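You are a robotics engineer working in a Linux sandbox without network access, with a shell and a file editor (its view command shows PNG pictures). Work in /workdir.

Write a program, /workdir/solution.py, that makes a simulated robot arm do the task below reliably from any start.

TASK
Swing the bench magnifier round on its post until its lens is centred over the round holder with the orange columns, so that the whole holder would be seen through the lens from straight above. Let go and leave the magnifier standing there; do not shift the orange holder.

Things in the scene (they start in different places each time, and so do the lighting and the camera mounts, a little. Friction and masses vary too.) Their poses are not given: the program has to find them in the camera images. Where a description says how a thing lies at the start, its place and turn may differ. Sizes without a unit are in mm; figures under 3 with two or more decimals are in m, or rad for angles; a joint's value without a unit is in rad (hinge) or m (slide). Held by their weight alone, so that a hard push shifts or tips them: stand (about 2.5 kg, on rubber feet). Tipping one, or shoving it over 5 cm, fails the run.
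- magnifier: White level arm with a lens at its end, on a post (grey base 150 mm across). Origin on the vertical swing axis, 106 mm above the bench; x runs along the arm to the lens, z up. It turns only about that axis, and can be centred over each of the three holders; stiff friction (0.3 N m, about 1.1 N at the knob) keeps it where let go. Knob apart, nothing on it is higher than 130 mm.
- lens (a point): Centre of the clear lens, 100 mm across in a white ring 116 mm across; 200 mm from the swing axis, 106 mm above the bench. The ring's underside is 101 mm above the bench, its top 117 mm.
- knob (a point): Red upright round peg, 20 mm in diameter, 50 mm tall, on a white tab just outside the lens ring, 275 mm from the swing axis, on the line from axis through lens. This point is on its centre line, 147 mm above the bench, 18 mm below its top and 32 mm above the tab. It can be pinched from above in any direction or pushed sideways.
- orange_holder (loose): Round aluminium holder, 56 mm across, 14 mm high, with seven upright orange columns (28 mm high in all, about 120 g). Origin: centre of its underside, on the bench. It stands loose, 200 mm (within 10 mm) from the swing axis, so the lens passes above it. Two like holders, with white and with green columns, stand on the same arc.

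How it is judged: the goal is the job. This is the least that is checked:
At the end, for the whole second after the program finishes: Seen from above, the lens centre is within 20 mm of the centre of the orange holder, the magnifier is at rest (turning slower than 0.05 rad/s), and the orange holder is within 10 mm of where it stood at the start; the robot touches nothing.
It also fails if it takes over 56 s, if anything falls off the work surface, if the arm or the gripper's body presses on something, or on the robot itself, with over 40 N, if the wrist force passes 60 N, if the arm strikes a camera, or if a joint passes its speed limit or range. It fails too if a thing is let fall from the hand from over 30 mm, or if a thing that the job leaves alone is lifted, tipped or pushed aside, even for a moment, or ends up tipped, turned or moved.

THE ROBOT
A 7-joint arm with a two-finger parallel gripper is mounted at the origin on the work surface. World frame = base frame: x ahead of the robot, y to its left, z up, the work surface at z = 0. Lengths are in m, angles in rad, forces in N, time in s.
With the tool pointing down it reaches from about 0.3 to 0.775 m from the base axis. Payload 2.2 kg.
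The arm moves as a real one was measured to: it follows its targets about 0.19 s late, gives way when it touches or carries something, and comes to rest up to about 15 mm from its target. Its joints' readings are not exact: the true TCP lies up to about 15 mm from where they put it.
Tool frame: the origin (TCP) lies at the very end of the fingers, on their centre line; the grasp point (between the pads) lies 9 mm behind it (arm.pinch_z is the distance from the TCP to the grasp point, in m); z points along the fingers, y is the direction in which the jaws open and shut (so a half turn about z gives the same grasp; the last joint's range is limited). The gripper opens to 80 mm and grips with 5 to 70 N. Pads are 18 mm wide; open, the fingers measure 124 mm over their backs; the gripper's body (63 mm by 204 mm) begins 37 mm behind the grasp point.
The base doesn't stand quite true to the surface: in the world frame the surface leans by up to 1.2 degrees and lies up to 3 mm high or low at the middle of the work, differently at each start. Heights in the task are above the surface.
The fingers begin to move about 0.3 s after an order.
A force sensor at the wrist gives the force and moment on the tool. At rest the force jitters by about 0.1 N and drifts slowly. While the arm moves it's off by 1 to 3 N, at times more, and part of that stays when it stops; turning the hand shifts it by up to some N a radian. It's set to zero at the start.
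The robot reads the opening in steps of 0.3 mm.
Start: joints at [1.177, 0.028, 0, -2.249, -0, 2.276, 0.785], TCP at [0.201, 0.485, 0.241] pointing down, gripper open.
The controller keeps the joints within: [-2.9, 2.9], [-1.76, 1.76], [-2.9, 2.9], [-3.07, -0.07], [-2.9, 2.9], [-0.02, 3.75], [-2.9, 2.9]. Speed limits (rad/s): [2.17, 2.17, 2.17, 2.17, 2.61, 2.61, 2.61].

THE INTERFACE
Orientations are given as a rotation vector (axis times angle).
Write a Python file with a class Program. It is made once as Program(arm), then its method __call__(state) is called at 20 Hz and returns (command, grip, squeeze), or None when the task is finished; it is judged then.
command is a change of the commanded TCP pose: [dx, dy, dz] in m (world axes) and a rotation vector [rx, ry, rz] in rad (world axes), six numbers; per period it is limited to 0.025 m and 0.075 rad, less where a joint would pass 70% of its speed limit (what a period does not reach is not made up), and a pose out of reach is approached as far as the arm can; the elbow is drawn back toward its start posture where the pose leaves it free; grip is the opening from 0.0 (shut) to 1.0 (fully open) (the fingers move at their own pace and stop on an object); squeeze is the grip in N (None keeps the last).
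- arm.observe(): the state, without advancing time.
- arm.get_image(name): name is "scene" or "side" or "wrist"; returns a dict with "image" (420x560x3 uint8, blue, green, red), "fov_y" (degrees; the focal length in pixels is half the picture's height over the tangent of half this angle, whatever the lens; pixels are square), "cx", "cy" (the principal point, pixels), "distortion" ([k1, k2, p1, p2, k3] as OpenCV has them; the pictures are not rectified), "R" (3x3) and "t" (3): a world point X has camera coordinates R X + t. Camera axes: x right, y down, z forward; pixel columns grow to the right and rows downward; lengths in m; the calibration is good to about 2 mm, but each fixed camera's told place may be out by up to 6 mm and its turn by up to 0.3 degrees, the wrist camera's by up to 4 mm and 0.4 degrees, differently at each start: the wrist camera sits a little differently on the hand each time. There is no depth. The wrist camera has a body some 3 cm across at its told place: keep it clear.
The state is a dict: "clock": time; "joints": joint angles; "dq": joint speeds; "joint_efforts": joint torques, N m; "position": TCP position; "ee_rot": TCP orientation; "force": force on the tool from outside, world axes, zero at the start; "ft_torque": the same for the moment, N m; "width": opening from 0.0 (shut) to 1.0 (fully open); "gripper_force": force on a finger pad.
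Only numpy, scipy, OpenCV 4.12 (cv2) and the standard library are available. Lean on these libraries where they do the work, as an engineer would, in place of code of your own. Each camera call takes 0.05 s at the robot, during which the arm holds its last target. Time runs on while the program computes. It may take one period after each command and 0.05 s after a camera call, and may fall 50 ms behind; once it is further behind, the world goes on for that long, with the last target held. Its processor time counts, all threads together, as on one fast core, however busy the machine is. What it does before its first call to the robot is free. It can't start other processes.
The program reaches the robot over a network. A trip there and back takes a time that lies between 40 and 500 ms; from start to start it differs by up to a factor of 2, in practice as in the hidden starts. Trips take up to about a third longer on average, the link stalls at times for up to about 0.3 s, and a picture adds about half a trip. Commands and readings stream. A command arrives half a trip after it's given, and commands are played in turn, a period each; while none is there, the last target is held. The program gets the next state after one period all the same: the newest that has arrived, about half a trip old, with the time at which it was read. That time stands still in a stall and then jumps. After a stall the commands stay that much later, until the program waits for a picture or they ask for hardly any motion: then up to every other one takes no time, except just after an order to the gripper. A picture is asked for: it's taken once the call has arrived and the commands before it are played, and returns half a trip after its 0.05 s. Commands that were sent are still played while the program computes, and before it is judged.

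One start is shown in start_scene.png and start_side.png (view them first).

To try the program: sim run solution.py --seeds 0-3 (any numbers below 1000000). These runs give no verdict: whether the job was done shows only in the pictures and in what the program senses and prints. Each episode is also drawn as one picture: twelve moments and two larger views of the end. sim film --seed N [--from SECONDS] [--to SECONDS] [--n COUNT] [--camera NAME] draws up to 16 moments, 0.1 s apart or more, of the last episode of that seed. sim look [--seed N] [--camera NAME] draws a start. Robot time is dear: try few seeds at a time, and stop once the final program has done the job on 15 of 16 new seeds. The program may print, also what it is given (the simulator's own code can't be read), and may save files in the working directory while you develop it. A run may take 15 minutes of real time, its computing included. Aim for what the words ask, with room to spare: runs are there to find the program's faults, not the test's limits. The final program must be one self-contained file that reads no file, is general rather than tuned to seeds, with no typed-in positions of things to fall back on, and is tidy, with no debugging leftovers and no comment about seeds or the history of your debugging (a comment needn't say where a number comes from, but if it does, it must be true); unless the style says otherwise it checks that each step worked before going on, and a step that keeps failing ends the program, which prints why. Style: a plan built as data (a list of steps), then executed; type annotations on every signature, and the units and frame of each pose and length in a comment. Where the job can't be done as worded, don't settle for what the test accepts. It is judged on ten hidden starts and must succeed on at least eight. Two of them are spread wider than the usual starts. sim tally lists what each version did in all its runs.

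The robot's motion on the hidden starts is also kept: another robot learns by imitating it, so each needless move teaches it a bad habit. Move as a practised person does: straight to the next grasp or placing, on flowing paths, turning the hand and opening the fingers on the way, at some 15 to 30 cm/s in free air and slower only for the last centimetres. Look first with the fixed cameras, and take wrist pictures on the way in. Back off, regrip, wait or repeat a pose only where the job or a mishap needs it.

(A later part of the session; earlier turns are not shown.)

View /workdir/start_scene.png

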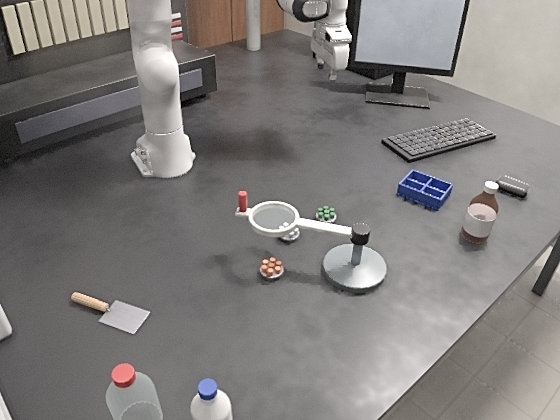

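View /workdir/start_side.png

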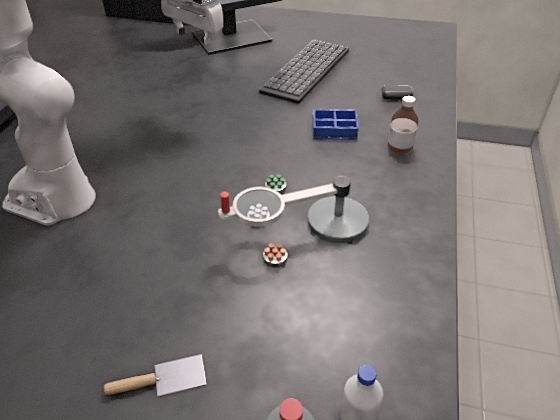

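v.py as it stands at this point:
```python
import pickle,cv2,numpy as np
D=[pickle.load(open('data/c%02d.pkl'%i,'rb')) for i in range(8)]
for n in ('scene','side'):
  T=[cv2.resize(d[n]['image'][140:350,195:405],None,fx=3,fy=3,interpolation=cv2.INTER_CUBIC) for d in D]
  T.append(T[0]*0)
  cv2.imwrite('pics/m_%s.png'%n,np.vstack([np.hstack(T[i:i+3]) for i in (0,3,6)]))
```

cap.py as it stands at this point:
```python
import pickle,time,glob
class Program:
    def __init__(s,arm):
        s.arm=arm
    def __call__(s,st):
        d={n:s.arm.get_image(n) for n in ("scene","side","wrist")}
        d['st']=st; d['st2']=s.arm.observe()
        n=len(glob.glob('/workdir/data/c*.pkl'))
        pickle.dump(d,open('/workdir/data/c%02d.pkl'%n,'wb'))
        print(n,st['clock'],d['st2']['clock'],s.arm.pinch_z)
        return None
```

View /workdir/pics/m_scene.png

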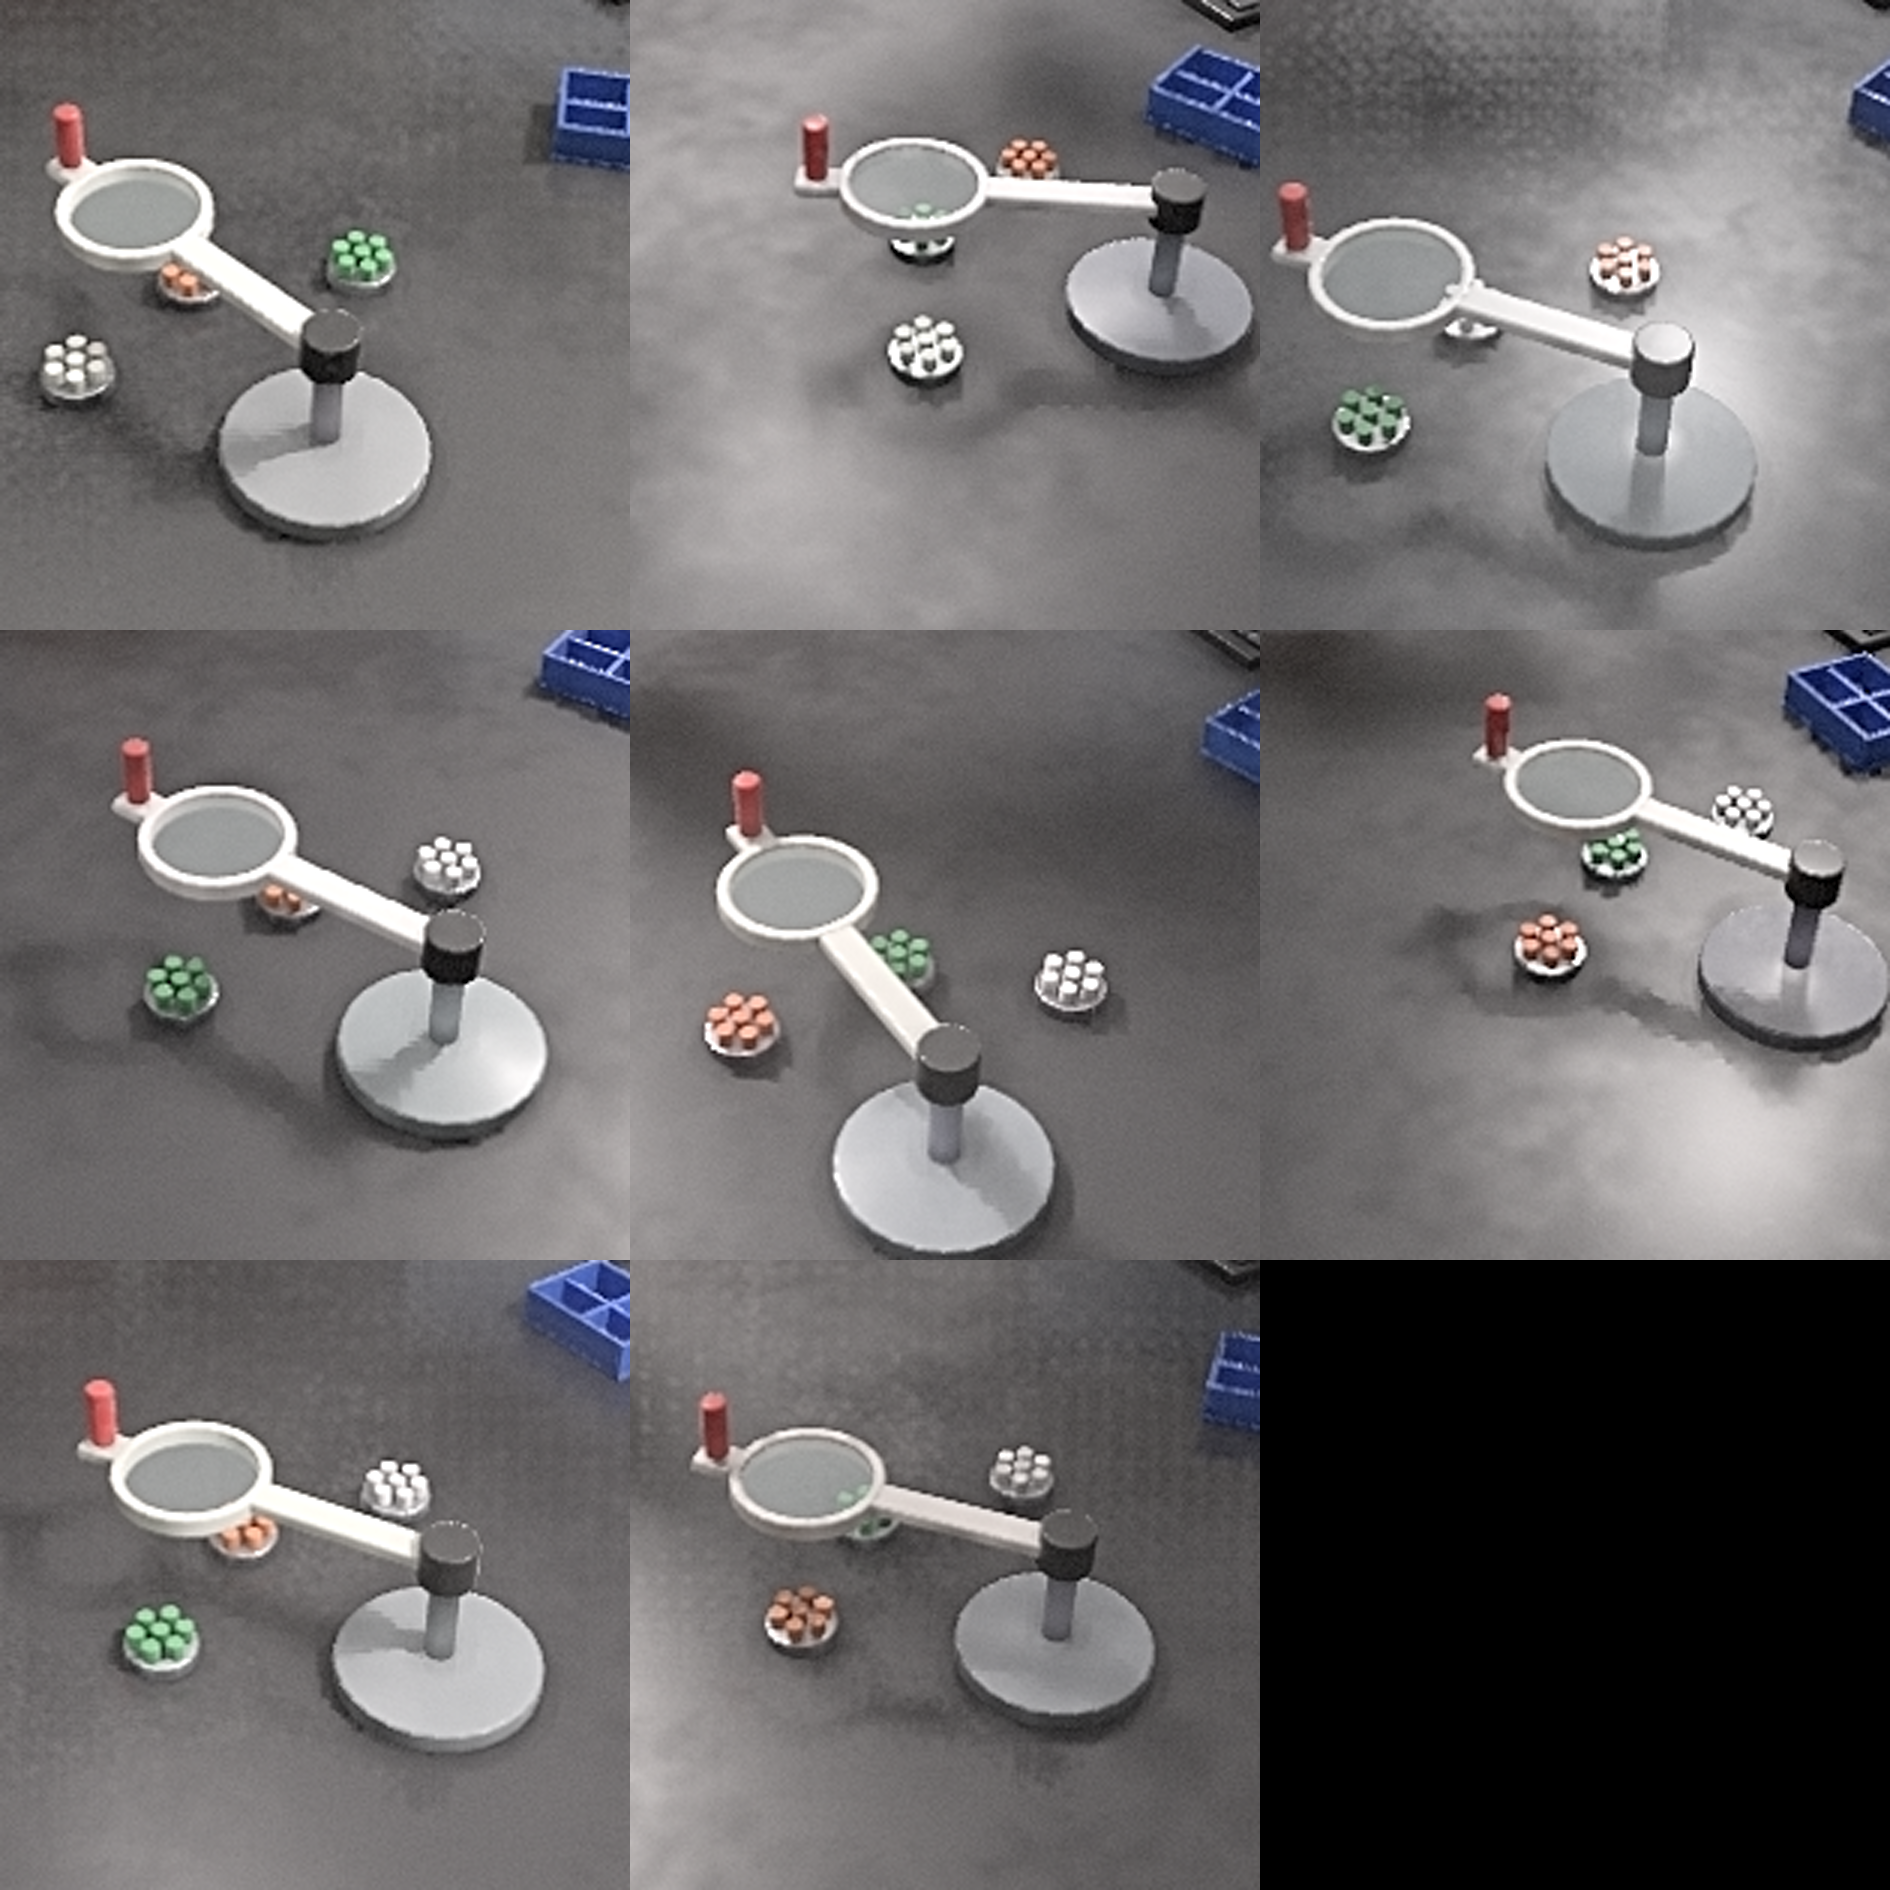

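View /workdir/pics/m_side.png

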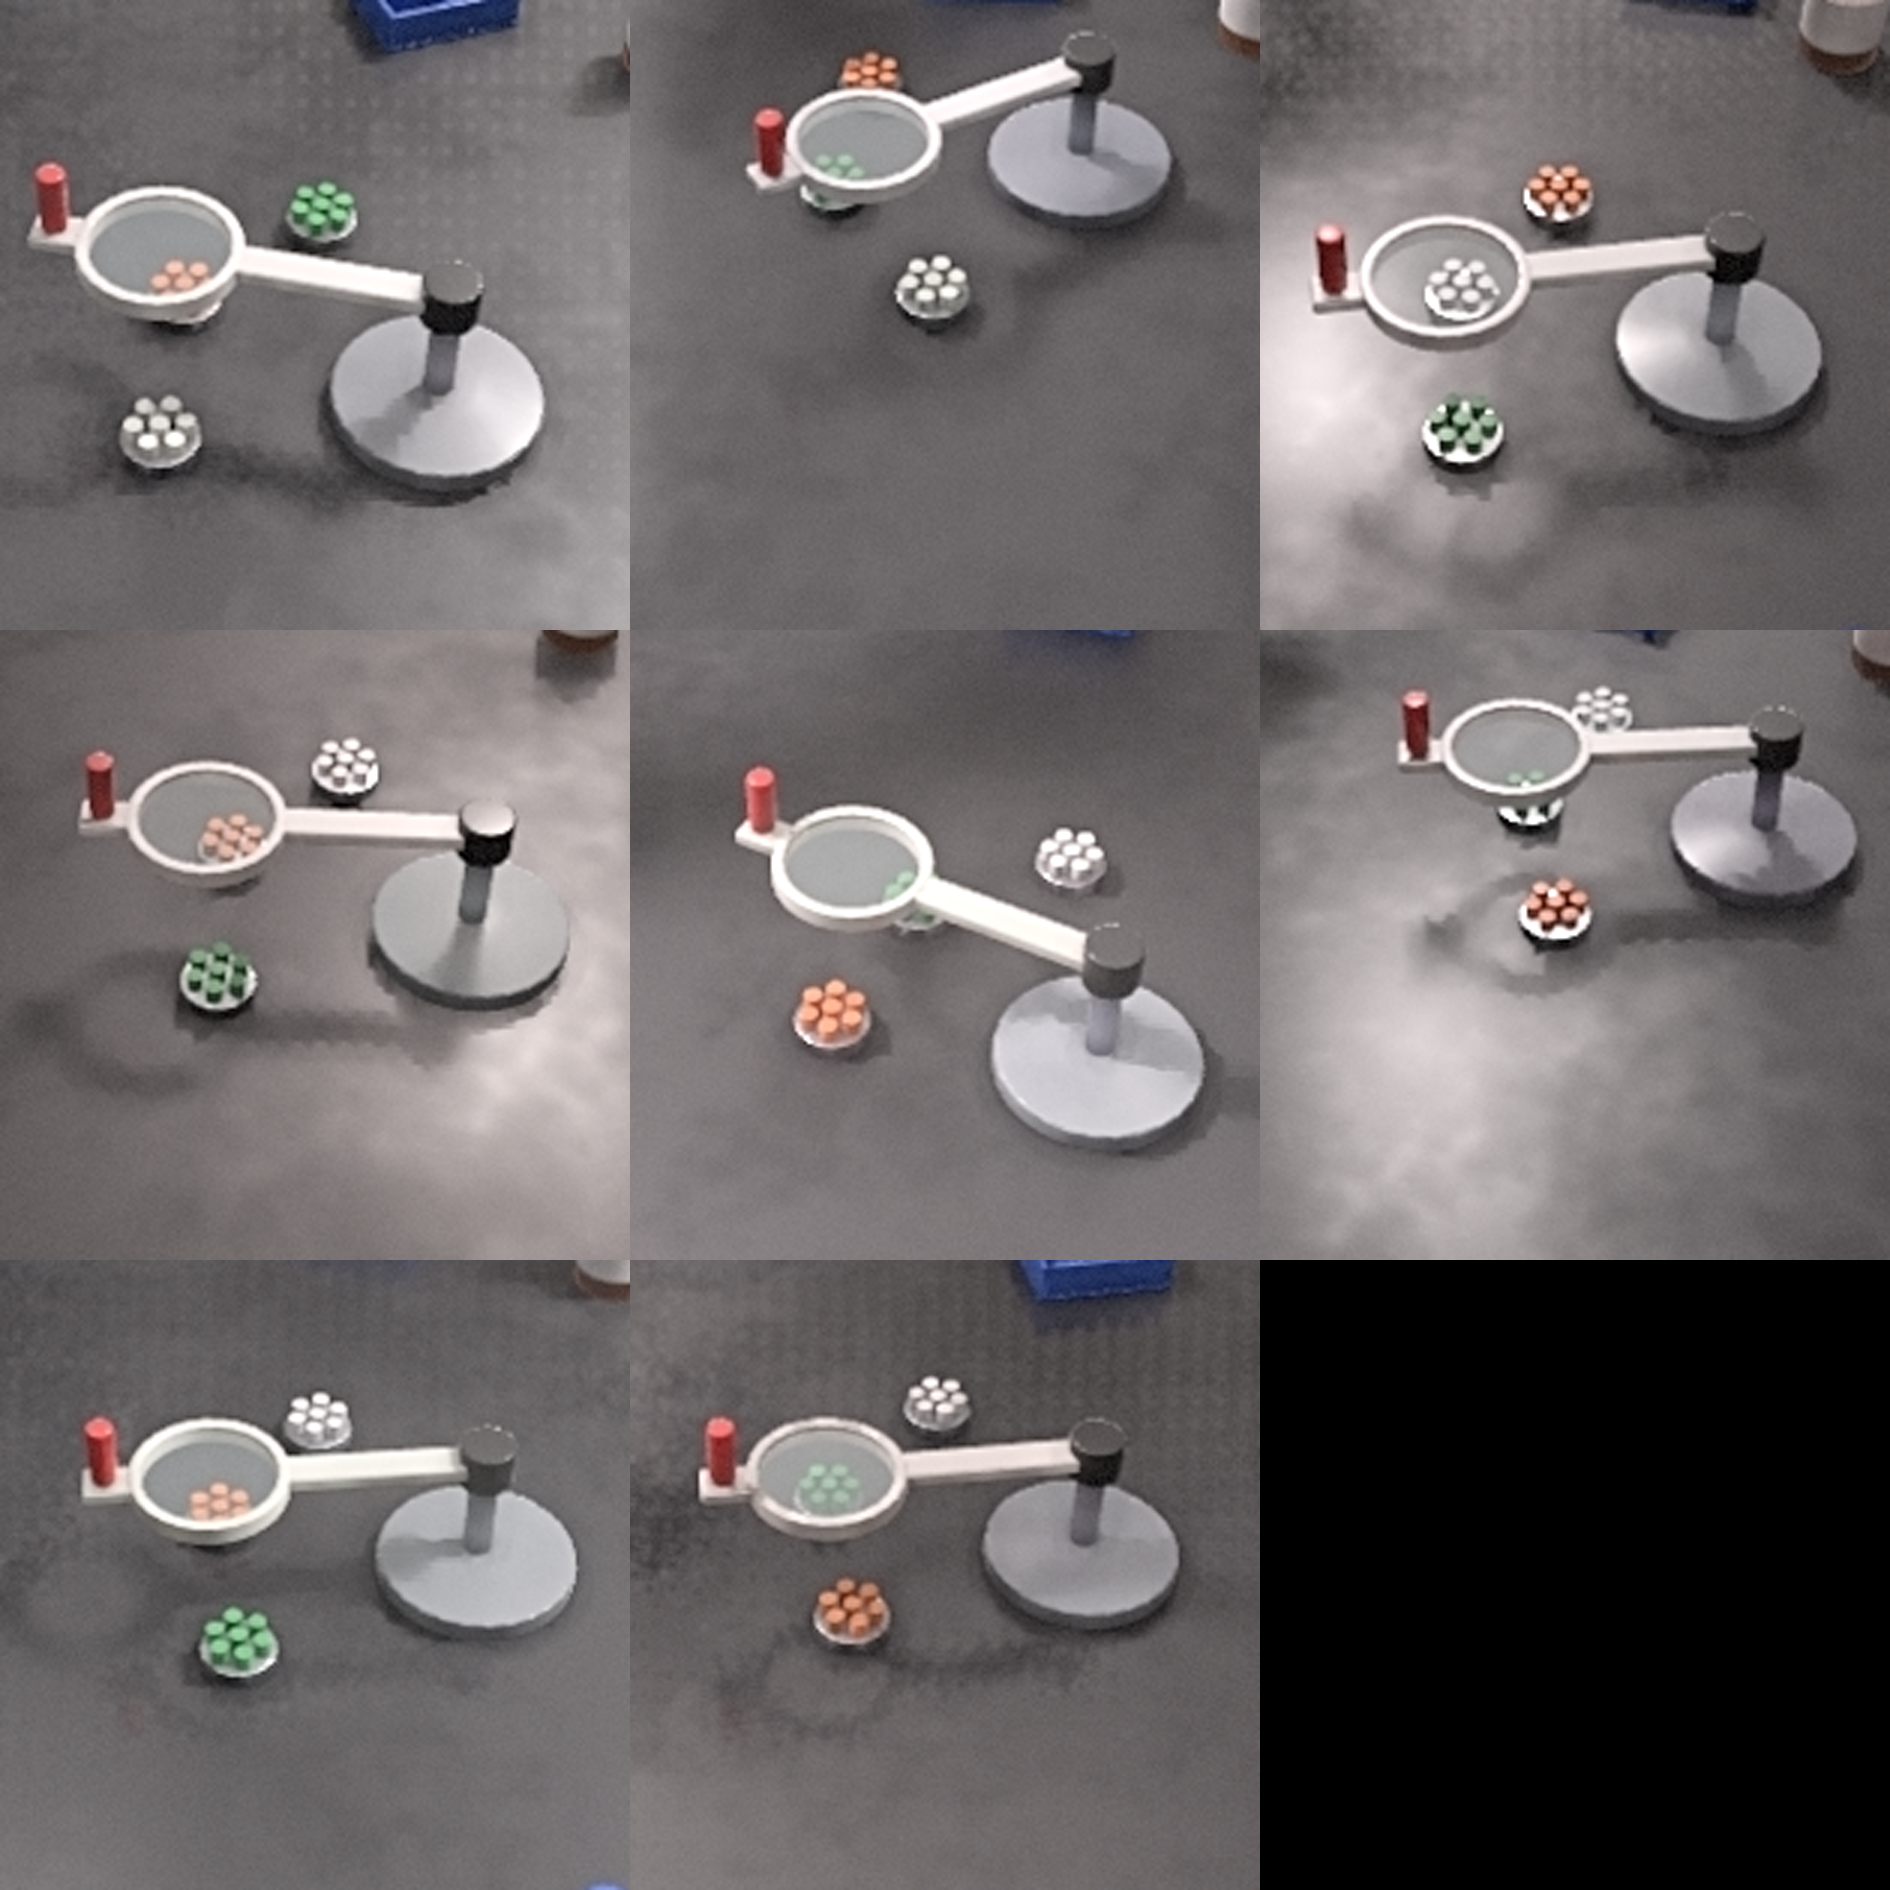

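```bash
cd /workdir; cat > v.py <<'E'
import pickle,cv2,numpy as np
D=[pickle.load(open('data/c%02d.pkl'%i,'rb')) for i in range(8)]
for i,d in enumerate(D):
 for n in ('scene','side'):
  c=d[n];im=c['image'];h=cv2.cvtColor(im,cv2.COLOR_BGR2HSV_FULL).astype(int)
  hue=((h[...,0]*360/256+180)%360)-180
  ch=im.max(2).astype(int)-im.min(2)
  m=((abs(hue-5)<40)&(ch>35)).astype(np.uint8)
  k,lab,st,ce=cv2.connectedComponentsWithStats(m)
  print(i,n)
  for j in range(1,k):
    if st[j,4]>15 and ce[j,1]>130 and i<5:
      s=lab==j
      print('   ',ce[j].round(),st[j,2:],'hue',np.percentile(hue[s],[10,50,90]).round(),'S',np.percentile(h[...,1][s],[10,50,90]).round(),'V',np.median(h[...,2][s]))
E
python3 v.py
```

```text
0 scene
    [218. 185.] [ 12  23 210] hue [1. 1. 3.] S [ 76. 111. 146.] V 165.0
    [479. 193.] [ 24  16 209] hue [17. 18. 18.] S [ 79. 100. 108.] V 110.0
    [255. 233.] [ 13  12 110] hue [17. 18. 21.] S [ 66.  86. 123.] V 174.5
    [ 78. 315.] [ 43  10 367] hue [30. 30. 31.] S [50. 66. 74.] V 226.0
    [109. 351.] [ 26  24 497] hue [0. 1. 1.] S [ 86. 123. 145.] V 226.0
0 side
    [212. 205.] [ 12  24 237] hue [-1.  0.  1.] S [ 76. 123. 156.] V 128.0
    [255. 232.] [ 18  11 138] hue [14. 15. 17.] S [50. 65. 77.] V 214.0
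    [155. 411.] [ 43  20 407] hue [27. 28. 30.] S [57. 79. 85.] V 222.0
    [277. 412.] [ 26  18 389] hue [-1.  0.  0.] S [ 82. 124. 129.] V 228.0
1 scene
    [256. 188.] [  8  21 153] hue [0. 0. 0.] S [ 57. 131. 162.] V 108.0
    [328. 192.] [ 18  14 187] hue [14. 15. 17.] S [ 58.  94. 151.] V 167.0
    [472. 194.] [ 24  15 199] hue [17. 18. 18.] S [ 86. 115. 125.] V 91.0
    [ 98. 304.] [ 29  21 245] hue [28. 30. 30.] S [50. 68. 76.] V 189.0
    [137. 339.] [ 24  23 444] hue [-1.  0.  1.] S [ 78. 106. 166.] V 222.0
1 side
    [275. 164.] [ 20  13 207] hue [14. 17. 17.] S [ 77. 107. 152.] V 175.0
    [241. 186.] [ 11  24 209] hue [-1.  0.  0.] S [ 86. 126. 181.] V 118.0
    [280. 374.] [ 26  27 544] hue [-1.  0.  0.] S [ 89. 128. 158.] V 236.0
    [154. 378.] [ 50  12 501] hue [28. 28. 30.] S [57. 84. 92.] V 185.0
2 scene
    [206. 211.] [ 10  22 164] hue [-1.  0.  0.] S [ 75. 112. 129.] V 112.0
    [312. 227.] [ 9  7 37] hue [13. 14. 15.] S [40. 52. 96.] V 192.0
    [322. 226.] [ 4  6 19] hue [14. 14. 15.] S [41. 47. 84.] V 210.0
    [ 67. 331.] [ 38  14 247] hue [25. 27. 27.] S [48. 63. 74.] V 183.0
    [124. 359.] [ 24  23 447] hue [-1.  0.  0.] S [ 84. 118. 133.] V 188.0
2 side
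    [294. 202.] [ 22  16 262] hue [14. 15. 17.] S [ 64.  95. 163.] V 177.5
    [219. 225.] [ 11  23 190] hue [-1.  0.  1.] S [ 56. 152. 196.] V 95.0
    [282. 392.] [ 25  28 572] hue [-1.  0.  0.] S [ 87. 125. 163.] V 200.0
    [156. 416.] [ 37  11 234] hue [22. 24. 24.] S [53. 74. 92.] V 196.0
3 scene
    [469. 176.] [ 24  16 198] hue [15. 17. 17.] S [ 93. 110. 120.] V 95.0
    [240. 186.] [ 11  22 187] hue [0. 0. 1.] S [ 71. 110. 136.] V 136.0
    [288. 229.] [13  8 74] hue [15. 17. 18.] S [ 60.  86. 124.] V 148.5
    [ 85. 317.] [ 42  11 344] hue [27. 28. 30.] S [48. 70. 86.] V 213.0
    [160. 375.] [ 26  26 520] hue [0. 0. 1.] S [ 82. 117. 135.] V 211.0
3 side
    [228. 191.] [ 11  23 193] hue [0. 1. 3.] S [ 73. 132. 163.] V 106.0
    [272. 208.] [ 19  14 198] hue [14. 15. 15.] S [50. 60. 80.] V 206.0
    [330. 390.] [ 25  27 530] hue [0. 1. 1.] S [ 81. 114. 155.] V 198.0
    [150. 399.] [ 52  32 617] hue [27. 28. 28.] S [ 62.  90. 106.] V 189.0
4 scene
    [490. 193.] [ 26  17 229] hue [15. 17. 17.] S [ 71. 108. 117.] V 103.0
    [234. 197.] [ 10  22 188] hue [0. 1. 3.] S [ 71. 106. 132.] V 136.0
    [232. 269.] [ 22  18 296] hue [13. 14. 15.] S [ 62.  82. 134.] V 200.0
    [ 68. 332.] [ 41  11 316] hue [25. 27. 28.] S [42. 65. 80.] V 217.0
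    [ 89. 392.] [ 25  25 485] hue [0. 1. 1.] S [ 50.  67. 158.] V 254.0
4 side
    [516. 143.] [  89   29 1392] hue [21. 22. 22.] S [ 93. 103. 107.] V 125.0
    [416. 151.] [13  7 47] hue [14. 15. 17.] S [ 86.  98. 103.] V 107.0
    [238. 196.] [ 12  24 237] hue [0. 0. 3.] S [ 82. 108. 147.] V 168.0
    [262. 267.] [ 23  22 407] hue [11. 15. 18.] S [ 73. 100. 132.] V 207.0
    [150. 405.] [ 52  30 643] hue [24. 27. 30.] S [53. 78. 89.] V 230.0
    [285. 416.] [ 24   8 146] hue [-1.  0.  0.] S [ 76. 104. 128.] V 233.5
5 scene
5 side
6 scene
6 side
7 scene
7 side
```

```bash
cd /workdir; cat > vision.py <<'E'
from __future__ import annotations

from dataclasses import dataclass, replace
from typing import Any, Callable, Iterator, Optional

import cv2
import numpy as np
from scipy.ndimage import map_coordinates
from scipy.optimize import least_squares
from scipy.spatial.transform import Rotation

Array = np.ndarray

# The magnifier and the holder, in m. Radii are about upright axes, heights above the bench.
LENS_REACH = 0.200      # swing axis to lens centre
KNOB_REACH = 0.275      # swing axis to knob
RING_INNER, RING_OUTER = 0.050, 0.058
RING_BOTTOM, RING_TOP = 0.101, 0.117
BEAM_HALF_WIDTH = 0.012
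BEAM_BOTTOM, BEAM_TOP = 0.101, 0.113
KNOB_RADIUS = 0.010
KNOB_BOTTOM, KNOB_GRASP, KNOB_TOP = 0.115, 0.147, 0.165
COLUMNS_RADIUS = 0.024  # circle round the holder's seven columns
COLUMNS_HEIGHT = 0.024  # mean height of the orange that a camera sees
ARC_SLACK = 0.010       # how far the holder may stand off the lens's arc

RED_HUES = (-12.0, 7.0)     # degrees
ORANGE_HUES = (9.0, 24.0)   # degrees


class StepFailed(Exception):
    """A step did not have its effect; the message says why."""


def direction(angle: float) -> Array:
    """Level unit vector at `angle` (rad from world x, about world z)."""
    return np.array([np.cos(angle), np.sin(angle), 0.0])


def wrap(angle: float) -> float:
    """The same angle within -pi..pi, rad."""
    return float((angle + np.pi) % (2 * np.pi) - np.pi)


@dataclass(frozen=True)
class Magnifier:
    """Pose of the magnifier. Its frame has x along the beam to the lens and z up from the bench."""

    foot: Array     # where the swing axis meets the bench; world, m
    heading: float  # direction of the beam; rad from world x, about world z

    @staticmethod
    def at_knob(knob: Array, heading: float) -> Magnifier:
        """The pose with the knob's grasp point at `knob` (world, m)."""
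        return Magnifier(knob - KNOB_REACH * direction(heading) - [0, 0, KNOB_GRASP], heading)

    @property
    def knob(self) -> Array:
        """The knob's grasp point; world, m."""
        return self.to_world(np.array([KNOB_REACH, 0.0, KNOB_GRASP]))

    @property
    def axes(self) -> Array:
        """Rotation matrix from the magnifier frame to the world frame."""
        return Rotation.from_rotvec([0, 0, self.heading]).as_matrix()

    def to_world(self, points: Array) -> Array:
        """Magnifier frame to world, m."""
        return points @ self.axes.T + self.foot

    def to_local(self, points: Array) -> Array:
        """World to magnifier frame, m."""
        return (points - self.foot) @ self.axes

    def swung(self, angle: float) -> Magnifier:
        """The pose after a swing by `angle`, rad."""
        return replace(self, heading=self.heading + angle)


class View:
    """One picture with its calibration and its colour channels."""

    def __init__(self, shot: dict[str, Any]) -> None:
        image = shot["image"].astype(np.float32)
        self.focal = image.shape[0] / 2 / np.tan(np.radians(shot["fov_y"]) / 2)  # pixels
        self.matrix = np.array([[self.focal, 0, shot["cx"]], [0, self.focal, shot["cy"]], [0, 0, 1]])
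        self.distortion = np.asarray(shot["distortion"], float)
        self.rotation = np.asarray(shot["R"], float)      # world to camera
        self.eye = -self.rotation.T @ np.asarray(shot["t"], float)  # world, m
        hue, saturation, value = cv2.split(cv2.cvtColor(image, cv2.COLOR_BGR2HSV))
        hue = np.where(hue > 180, hue - 360, hue)
        chroma = saturation * value
        coloured = (chroma > 25) & (saturation > 0.16)
        self.red = coloured & (hue > RED_HUES[0]) & (hue < RED_HUES[1])
        self.orange = coloured & (hue > ORANGE_HUES[0]) & (hue < ORANGE_HUES[1])
        self.whiteness = cv2.GaussianBlur(value - chroma, (0, 0), 0.7)
        self.redness = cv2.GaussianBlur(np.minimum(saturation, 0.4) * 400, (0, 0), 0.7)

    def project(self, points: Array) -> Array:
        """World points (..., 3; m) to pixels (..., 2)."""
        local = (points - self.eye) @ self.rotation.T
        flat = local[..., :2] / np.maximum(local[..., 2:], 1e-3)
        k1, k2, _, _, k3 = self.distortion
        r2 = np.minimum((flat ** 2).sum(-1, keepdims=True), 1.0)
        return flat * (1 + r2 * (k1 + r2 * (k2 + r2 * k3))) * self.focal + self.matrix[:2, 2]

    def at_height(self, pixel: Array, height: float) -> Array:
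        """The point (world, m) seen at `pixel` that has world z = `height`."""
        flat = cv2.undistortPoints(np.reshape(pixel, (1, 1, 2)), self.matrix, self.distortion)
        ray = self.rotation.T @ np.append(flat.ravel(), 1.0)
        return self.eye + ray * (height - self.eye[2]) / ray[2]


def sample(channel: Array, pixels: Array) -> Array:
    """Values of `channel` at `pixels` (..., 2), NaN outside the picture."""
    return map_coordinates(channel, [pixels[..., 1], pixels[..., 0]], np.float32, order=1, cval=np.nan)


def circle(centre_x: float, radius: float, height: float, count: int) -> tuple[Array, Array]:
    """Points (magnifier frame, m) and outward normals of a level circle centred on the beam's line."""
    angles = (np.arange(count) + 0.5) * 2 * np.pi / count
    normals = np.stack([np.cos(angles), np.sin(angles), np.zeros(count)], 1)
    return normals * radius + [centre_x, 0, height], normals


def beam_line(side: float, height: float) -> Array:
    """Points (magnifier frame, m) along the free length of the beam, `side` m off its middle."""
    return np.array([[x, side, height] for x in np.linspace(0.035, 0.130, 14)])


def search_magnifier(view: View) -> Optional[Magnifier]:
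    """Rough pose: the red blob of the knob's size that has a white ring and beam beside it."""
    ring = [circle(LENS_REACH, r, RING_TOP, 28)[0] for r in (0.054, 0.034, 0.074)]
    beam = [beam_line(side, BEAM_TOP) for side in (0.0, -0.034, 0.034)]
    probes = np.concatenate([ring, beam], axis=1) - [KNOB_REACH, 0, KNOB_GRASP]  # on, beside, beside
    headings = np.radians(np.arange(0, 360, 1.5))
    turns = Rotation.from_rotvec(np.outer(headings, [0, 0, 1])).as_matrix()
    probes = np.einsum("hij,knj->khni", turns, probes)
    _, _, stats, centres = cv2.connectedComponentsWithStats(view.red.astype(np.uint8))
    best_score, best = 0.35, None
    for area, centre in zip(stats[1:, cv2.CC_STAT_AREA], centres[1:]):
        knob = view.at_height(centre, (KNOB_BOTTOM + KNOB_TOP) / 2)
        knob[2] = KNOB_GRASP
        seen_area = area * (np.linalg.norm(knob - view.eye) / view.focal) ** 2  # m^2
        if not 3e-4 < seen_area < 2e-3:
            continue
        on, left, right = sample(view.whiteness, view.project(probes + knob))
        scores = np.nan_to_num(np.tanh((on - np.maximum(left, right)) / 30)).mean(axis=1)
        if scores.max() > best_score:
            best_score, best = scores.max(), Magnifier.at_knob(knob, headings[scores.argmax()])
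    return best


def outline(eye: Array) -> tuple[Array, Array, Array]:
    """The magnifier's outline as seen from `eye` (magnifier frame, m).

    Returns its points, the directions along it and out of it, and which points belong to the knob.
    """
    def rim(points: Array, normals: Array, bottom: float) -> tuple[Array, Array, Array]:
        facing = ((eye - points) * normals).sum(1) > 0
        points[facing, 2] = bottom
        return points, np.cross([0, 0, 1], normals), facing

    parts = []
    points, normals = circle(LENS_REACH, RING_OUTER, RING_TOP, 64)
    free = np.abs(normals[:, 1]) > 0.35
    points, along, _ = rim(points, normals, RING_BOTTOM)
    parts.append((points[free], along[free], normals[free], False))
    points, normals = circle(LENS_REACH, RING_INNER, RING_TOP, 48)
    points, along, facing = rim(points, -normals, RING_BOTTOM)
    parts.append((points[~facing], along[~facing], -normals[~facing], False))
    for side in (-1.0, 1.0):
        points = beam_line(side * BEAM_HALF_WIDTH, BEAM_TOP)
        normals = np.tile([0, side, 0], (len(points), 1))
        points, along, _ = rim(points, normals, BEAM_BOTTOM)
        parts.append((points, along, normals, False))
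    points, normals = circle(KNOB_REACH, KNOB_RADIUS, KNOB_TOP, 20)
    points, along, _ = rim(points, normals, KNOB_BOTTOM)
    parts.append((points, along, normals, True))
    bearing = np.arctan2(eye[1], eye[0] - KNOB_REACH)
    graze = np.arccos(min(KNOB_RADIUS / np.hypot(eye[1], eye[0] - KNOB_REACH), 1.0))
    for normal in (direction(bearing - graze), direction(bearing + graze)):
        points = np.array([[KNOB_REACH, 0, z] for z in np.linspace(0.120, 0.160, 8)]) + KNOB_RADIUS * normal
        parts.append((points, np.tile([0, 0, 1.0], (8, 1)), np.tile(normal, (8, 1)), True))
    points, along, normals = (np.concatenate([part[i] for part in parts]) for i in range(3))
    return points, np.stack([along, normals]), np.concatenate([[part[3]] * len(part[0]) for part in parts])


def fit_magnifier(view: View, guess: Magnifier, fit_height: bool) -> Magnifier:
    """Refine `guess` by drawing the model's outline onto the picture's edges."""
    pose = guess
    pixels_per_m = view.focal / np.linalg.norm(guess.knob - view.eye)
    # How far the knob (x, y, z; m) and the heading (rad) are trusted to be from the guess.
    spread = np.array([0.01, 0.01, 0.01 if fit_height else 1e-5, 0.03])
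    start = np.append(guess.knob, guess.heading)
    for reach in (0.008, 0.005, 0.003):  # m searched either side of the outline
        points, directions, on_knob = outline(pose.to_local(view.eye))
        pixels = view.project(pose.to_world(points))
        along, out = view.project(pose.to_world(points + 1e-3 * directions)) - pixels
        across = along[:, ::-1] * [1, -1] / np.linalg.norm(along, axis=1, keepdims=True)
        across *= np.sign((across * out).sum(1, keepdims=True))
        half = max(reach * pixels_per_m, 2.0)
        offsets = np.arange(-half, half + 0.01, 0.25)
        lines = pixels[:, None] + offsets[:, None] * across[:, None]
        inner, outer = (np.where(on_knob[:, None], sample(view.redness, lines + shift), sample(view.whiteness, lines + shift))
                        for shift in (-across[:, None], across[:, None]))
        drop = np.nan_to_num(inner - outer)
        found = drop.max(axis=1) > 12
        edges = offsets[drop.argmax(axis=1)]

        def misfit(x: Array) -> Array:
            moved = view.project(Magnifier.at_knob(x[:3], x[3]).to_world(points)) - pixels
            return np.append(((moved * across).sum(1) - edges)[found], (x - start) / spread)

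        fit = least_squares(misfit, np.append(pose.knob, pose.heading), loss="soft_l1", x_scale=spread, max_nfev=10)
        pose = Magnifier.at_knob(fit.x[:3], fit.x[3])
    agreeing = np.count_nonzero(np.abs(fit.fun[:-4]) < 1.0 + 0.0005 * pixels_per_m)
    DBG.append((pixels, pixels + edges[:, None] * across, found, agreeing, np.count_nonzero(np.isfinite(inner[:, 0]))))
    if agreeing < 35:
        raise StepFailed("the magnifier's outline does not match the picture")
    return pose


DBG = []
MAP_CELL = 0.002  # m
MAP_X = np.arange(-0.10, 0.26, MAP_CELL)  # magnifier frame, m
MAP_Y = np.arange(-0.26, 0.26, MAP_CELL)


def orange_map(view: View, pose: Magnifier) -> Array:
    """Top view at the columns' height, magnifier frame: 1 orange, 0 not orange, NaN hidden."""
    x, y = np.meshgrid(MAP_X, MAP_Y)
    cells = np.stack([x, y, np.full_like(x, COLUMNS_HEIGHT)], -1)
    orange = sample(view.orange.astype(np.float32), view.project(pose.to_world(cells)))
    eye = pose.to_local(view.eye)
    for height in (RING_BOTTOM, (RING_BOTTOM + RING_TOP) / 2, RING_TOP):
        crossing = cells + (eye - cells) * (height - COLUMNS_HEIGHT) / (eye[2] - COLUMNS_HEIGHT)
        x, y = crossing[..., 0], crossing[..., 1]
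        from_lens = np.hypot(x - LENS_REACH, y)
        solid = (from_lens < RING_OUTER) | ((np.abs(y) < BEAM_HALF_WIDTH) & (x > 0) & (x < KNOB_REACH + 0.015))
        orange[solid & (from_lens > RING_INNER)] = np.nan
    return orange


def find_holder(maps: list[Array]) -> Array:
    """Centre of the orange columns (x, y; magnifier frame, m) from maps of one magnifier pose."""
    offsets = np.arange(-22, 23) * MAP_CELL
    radius = np.hypot(*np.meshgrid(offsets, offsets))
    disc = np.clip((COLUMNS_RADIUS - radius) / 0.004 + 0.5, 0, 1)
    surround = (1 - disc) * (radius < 0.044)
    orange = np.nansum(maps, axis=0)
    other = np.nansum(1 - np.array(maps), axis=0)
    score = (cv2.filter2D(orange, -1, disc - surround) - 0.4 * cv2.filter2D(other, -1, disc)) / disc.sum()
    x, y = np.meshgrid(MAP_X, MAP_Y)
    score[np.abs(np.hypot(x, y) - LENS_REACH) > ARC_SLACK + 0.006] = -np.inf
    best = np.unravel_index(score.argmax(), score.shape)
    DBG.append(score[best])
    if score[best] < 0.08:
        raise StepFailed("no orange holder is seen on the lens's arc")
    near_best = score > 0.97 * score[best]
    near_best &= np.hypot(x - x[best], y - y[best]) < COLUMNS_RADIUS
    return np.array([x[near_best].mean(), y[near_best].mean()])
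E
cat > t.py <<'E'
import pickle,time,glob
from vision import *
import vision
np.set_printoptions(precision=4,suppress=True)
T=[]
for f in sorted(glob.glob('data/c*.pkl')):
  d=pickle.load(open(f,'rb'));maps=[]
  for n in('scene','side'):
    t=time.process_time();v=View(d[n]);t1=time.process_time();g=search_magnifier(v);t2=time.process_time();m=fit_magnifier(v,g,False);t3=time.process_time()
    px,e,fo,ag,tot=DBG[-1]
    mp=orange_map(v,m);maps.append(mp);t4=time.process_time()
    try:h=find_holder([mp])
    except StepFailed:h=np.zeros(2)
    print(f,n,m.knob,m.foot,round(np.degrees(g.heading),1),round(np.degrees(m.heading),1),ag,tot,'hold r %.1f a %.1f s %.2f'%(1e3*np.hypot(*h),np.degrees(np.arctan2(h[1],h[0])),DBG[-1]),np.diff([t,t1,t2,t3,t4,time.process_time()]).round(3))
    c=px.mean(0).astype(int)-[75,50];im=cv2.resize(d[n]['image'][c[1]:c[1]+100,c[0]:c[0]+170],None,fx=4,fy=4,interpolation=cv2.INTER_CUBIC)
    for p in px: cv2.circle(im,tuple(((p-c+.5)*4).astype(int)),1,(0,255,0),-1)
    T.append(im)
  h=find_holder(maps);print('     both r %.1f a %.1f s %.2f'%(1e3*np.hypot(*h),np.degrees(np.arctan2(h[1],h[0])),DBG[-1]))
cv2.imwrite('pics/t.png',np.vstack([np.hstack(T[i:i+2]) for i in range(0,8,2)]))
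E
python3 t.py
```

View /workdir/pics/t.png

```text
data/c00.pkl scene [ 0.4347 -0.0925  0.147 ] [ 0.7093 -0.0775 -0.    ] 178.5 183.1 105 135 hold r 193.4 a -12.2 s 0.47 [0.011 0.013 0.014 0.01  0.007]
data/c00.pkl side [ 0.4363 -0.0957  0.147 ] [ 0.7108 -0.0785 -0.    ] 180.0 183.6 97 135 hold r 204.8 a -15.9 s 0.53 [0.008 0.013 0.017 0.012 0.008]
     both r 201.4 a -14.3 s 0.57
data/c01.pkl scene [ 0.4919 -0.006   0.147 ] [ 0.6959  0.1784 -0.    ] 217.5 222.1 89 135 hold r 199.1 a -59.2 s 0.58 [0.006 0.016 0.012 0.008 0.006]
data/c01.pkl side [ 0.4909 -0.0069  0.147 ] [ 0.6987  0.1731 -0.    ] 216.0 220.9 95 135 hold r 204.0 a -59.5 s 0.63 [0.004 0.008 0.011 0.009 0.007]
     both r 202.4 a -59.5 s 1.19
data/c02.pkl scene [ 0.47  -0.144  0.147] [ 0.7192 -0.0276 -0.    ] 201.0 205.0 73 135 hold r 188.2 a -66.8 s 0.22 [0.005 0.014 0.012 0.008 0.007]
data/c02.pkl side [ 0.4808 -0.1477  0.147 ] [ 0.7292 -0.0297 -0.    ] 202.5 205.4 77 135 hold r 191.7 a -66.6 s 0.50 [0.004 0.009 0.01  0.008 0.007]
     both r 190.0 a -66.9 s 0.70
data/c03.pkl scene [ 0.4733 -0.0527  0.147 ] [ 0.7421  0.0058 -0.    ] 187.5 192.3 105 135 hold r 189.1 a -18.8 s 0.35 [0.005 0.012 0.013 0.008 0.006]
data/c03.pkl side [ 0.4794 -0.054   0.147 ] [ 0.7468  0.01   -0.    ] 190.5 193.4 86 135 hold r 195.5 a -22.5 s 0.83 [0.004 0.009 0.012 0.008 0.006]
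     both r 193.8 a -21.3 s 0.84
data/c04.pkl scene [ 0.4502 -0.0436  0.147 ] [ 0.7197 -0.0986 -0.    ] 165.0 168.5 84 135 hold r 190.3 a 19.3 s 0.64 [0.005 0.009 0.012 0.008 0.007]
data/c04.pkl side [ 0.4606 -0.0484  0.147 ] [ 0.7301 -0.1032  0.    ] 163.5 168.5 111 136 hold r 193.8 a 18.3 s 0.51 [0.005 0.01  0.012 0.009 0.006]
     both r 192.1 a 18.9 s 1.14
data/c05.pkl scene [0.4662 0.0677 0.147 ] [ 0.7285  0.1505 -0.    ] 192.0 197.5 71 135 hold r 196.2 a 26.8 s 0.64 [0.006 0.014 0.012 0.009 0.007]
data/c05.pkl side [0.4673 0.0732 0.147 ] [ 0.7294  0.1566 -0.    ] 193.5 197.7 70 135 hold r 196.3 a 26.3 s 0.69 [0.004 0.006 0.011 0.008 0.006]
     both r 196.3 a 26.6 s 1.33
data/c06.pkl scene [ 0.4581 -0.0743  0.147 ] [0.719  0.0125 0.    ] 192.0 198.4 102 136 hold r 186.9 a -15.1 s 0.64 [0.004 0.015 0.012 0.008 0.007]
data/c06.pkl side [ 0.4588 -0.0768  0.147 ] [0.7189 0.0125 0.    ] 195.0 198.9 97 135 hold r 199.9 a -19.0 s 0.74 [0.004 0.009 0.01  0.008 0.006]
     both r 193.6 a -17.3 s 0.82
data/c07.pkl scene [ 0.4483 -0.0692  0.147 ] [0.6956 0.0511 0.    ] 201.0 205.9 115 135 hold r 193.8 a 15.3 s 0.71 [0.005 0.015 0.011 0.008 0.006]
data/c07.pkl side [ 0.4524 -0.0645  0.147 ] [ 0.7003  0.0544 -0.    ] 201.0 205.6 88 135 hold r 195.7 a 15.9 s 0.51 [0.004 0.009 0.011 0.008 0.006]
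     both r 194.2 a 15.4 s 1.22
```

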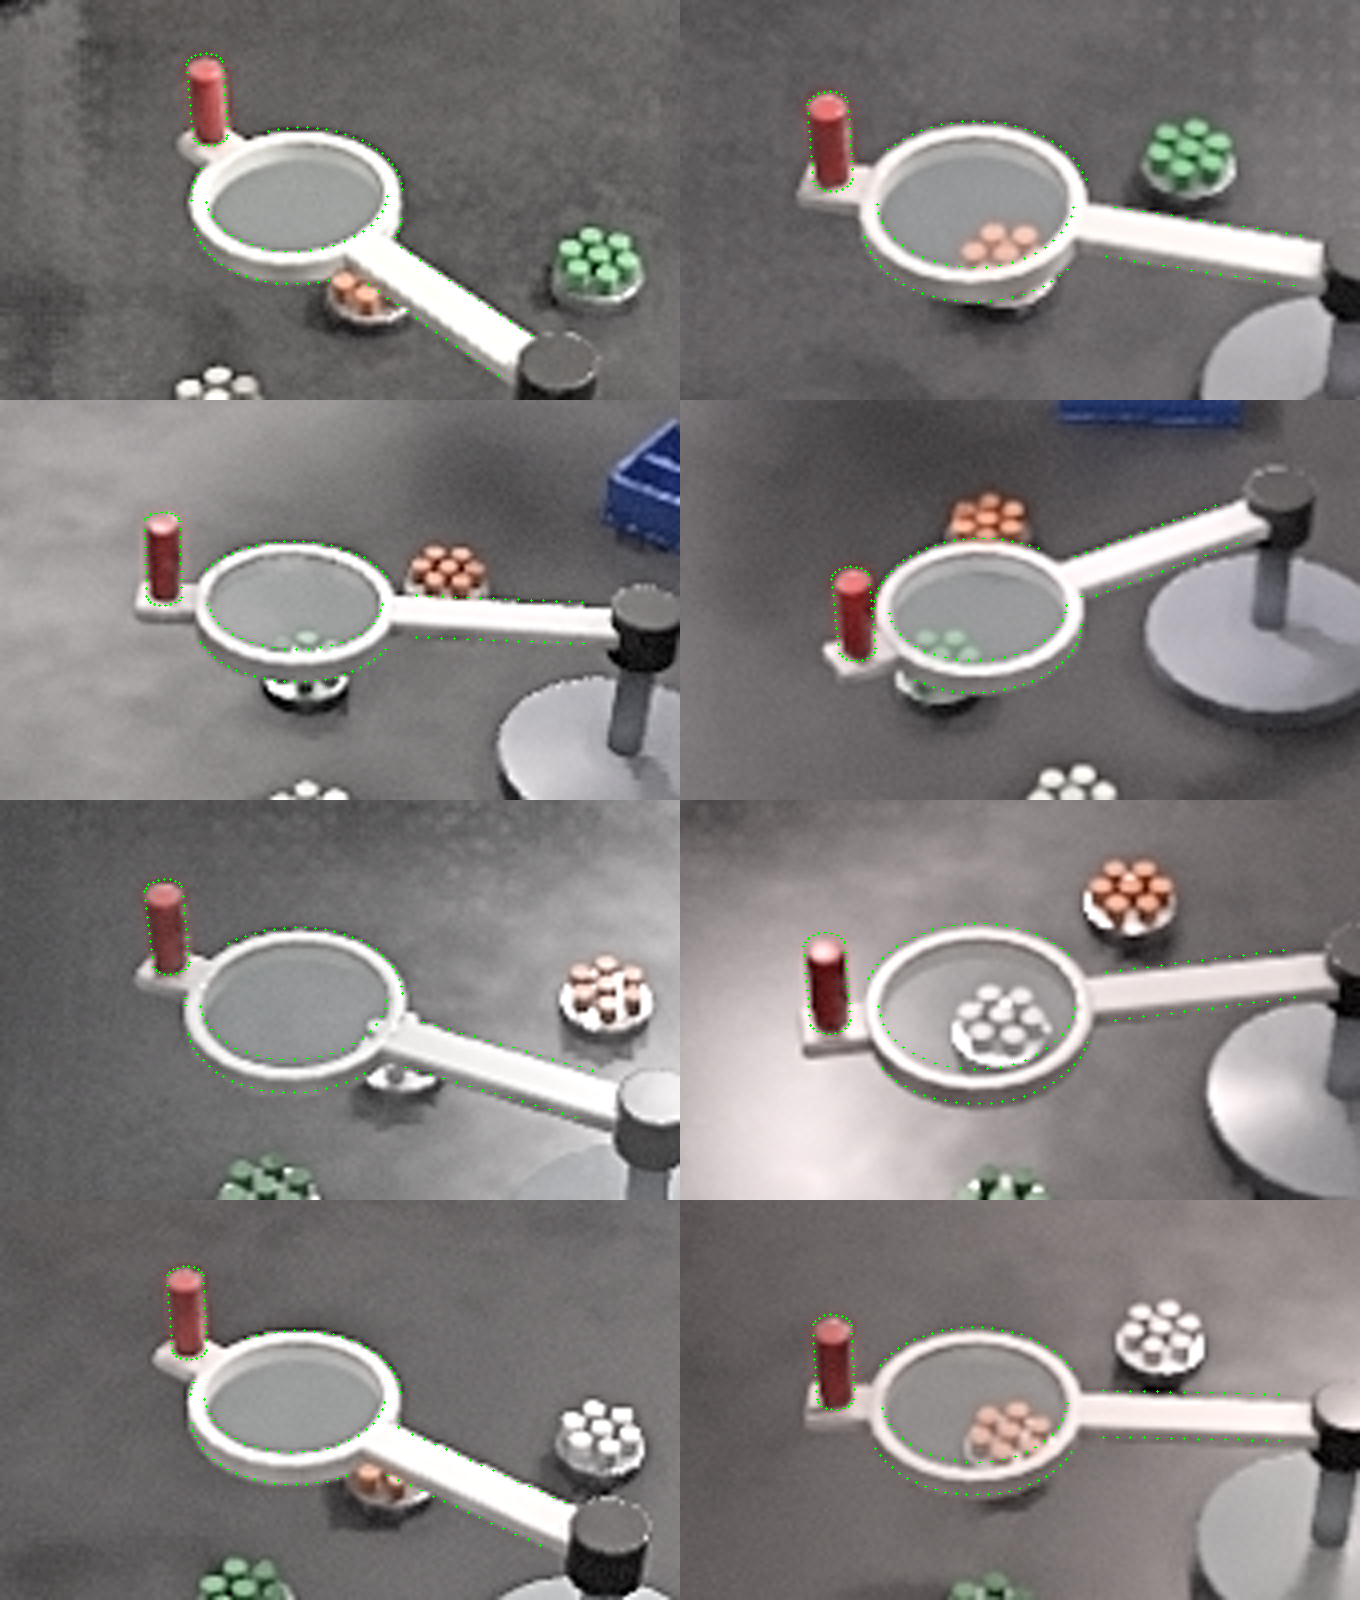

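```bash
cd /workdir; (cat vision.py; cat <<'E'
import pickle,glob
class Program:
    def __init__(s,arm):
        s.arm=arm; s.g=s.run(); s.log=[]; s.shots=[]; s.grip=1.0; s.tag=''
    def __call__(s,st):
        s.st=st
        c=next(s.g,None)
        if c is None:
            pickle.dump((s.log,s.shots),open('/workdir/data/x%d.pkl'%int(1e4*s.m0.knob[0]),'wb')); print(s.m0.knob); return None
        s.log.append((s.tag,st,s.p.copy(),s.yaw,s.grip))
        return c,s.grip,5.0
    def shot(s,n):
        x=s.arm.get_image(n); s.shots.append((s.tag,n,x,s.arm.observe())); return View(x)
    def go(s,f,T):
        n=int(T/0.05)
        for i in range(1,n+1):
            u=i/n;u=u*u*(3-2*u);p,y=f(u)
            c=np.r_[p-s.p,0,0,y-s.yaw];s.p=p;s.yaw=y
            yield c
    def line(s,p,y,T):
        p0,y0=s.p.copy(),s.yaw
        yield from s.go(lambda u:(p0+u*(p-p0),y0+u*(y-y0)),T)
    def hold(s,T):
        for i in range(int(T/0.05)): yield np.zeros(6)
    def run(s):
        s.p=np.array(s.st['position']);R=Rotation.from_rotvec(s.st['ee_rot']).as_matrix();s.yaw=np.arctan2(R[1,0],R[0,0])
        ms=[];maps=[]
        for n in('scene','side'):
            v=s.shot(n);m=fit_magnifier(v,search_magnifier(v),False);ms.append(m);maps.append(orange_map(v,m))
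        m=s.m0=Magnifier.at_knob((ms[0].knob+ms[1].knob)/2,(ms[0].heading+ms[1].heading)/2)
        h=find_holder(maps);sw=np.arctan2(h[1],h[0])
        s.tag='reach';s.grip=0.7
        yield from s.line(m.knob+[0,0,0.07],wrap(m.heading-np.pi),2.8)
        v=s.shot('wrist')
        s.tag='hover';yield from s.hold(1.0)
        v=s.shot('wrist')
        k=m.knob
        n,lab,st,ce=cv2.connectedComponentsWithStats(v.red.astype(np.uint8));j=1+st[1:,4].argmax()
        k=v.at_height(ce[j],0.143);k[2]=0.147
        m=Magnifier.at_knob(k,m.heading)
        m=fit_magnifier(v,fit_magnifier(v,m,True),True);print(m.knob,m.heading,s.m0.heading)
        trim=s.p-s.st['position'];print('trim',trim)
        s.tag='down';yield from s.line(m.knob+[0,0,-0.009]+trim,wrap(m.heading-np.pi),1.0)
        s.tag='hold';yield from s.hold(0.8)
        s.shot('wrist');print('err',s.st['position']-m.knob)
        s.tag='close';s.grip=0;yield from s.hold(1.2)
        s.shot('wrist')
        y0=s.yaw;off=s.p-m.knob
        s.tag='swing';yield from s.go(lambda u:(m.swung(sw*u).knob+off,y0+sw*u),0.8+abs(sw)*2)
        s.shot('wrist')
        s.tag='hold';yield from s.hold(1.0)
        s.shot('wrist')
        s.tag='open';s.grip=0.7;yield from s.hold(0.8)
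        s.tag='up';yield from s.line(s.p+[0,0,0.08],s.yaw,0.8)
        yield from s.hold(0.5)
        for n in('wrist','scene','side'):s.shot(n)
E
) > x.py; sim run x.py --seeds 0-1; ls data pics
```

```text
seed 0: ran (16.4 s)
  peaks (forces smoothed over 0.04 s; joint_speed as a share of its limit): {'wrist_N': 7.94, 'joint_speed': 0.35}
  printed:
    [ 0.48440551 -0.16276189  0.15118476] 3.5599799511360355 3.581969590871294
    trim [ 0.00356528 -0.00022531 -0.00094712]
    err [-0.00026612  0.00077528 -0.00880173]
    [ 0.47541287 -0.14587896  0.14699992]
seed 1: ran (16.8 s)
  peaks (forces smoothed over 0.04 s; joint_speed as a share of its limit): {'wrist_N': 6.56, 'joint_speed': 0.34}
  printed:
    [ 0.4903738  -0.01287799  0.1481895 ] 3.8519673076409022 3.8658974269844606
    trim [ 0.004163    0.00124779 -0.00148349]
    err [ 0.0026779   0.00011491 -0.00986586]
    [ 0.49135769 -0.0064498   0.14699994]
seed 0 drawn, picture: /workdir/pics/film_10_0.png
seed 1 drawn, picture: /workdir/pics/film_10_1.png
2 run
data:
c00.pkl
c01.pkl
c02.pkl
c03.pkl
c04.pkl
c05.pkl
c06.pkl
c07.pkl
x4754.pkl
x4913.pkl

pics:
film_10_0.png
film_10_1.png
look_1.png
look_2.png
look_3.png
look_4.png
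look_5.png
m_scene.png
m_side.png
t.png
```

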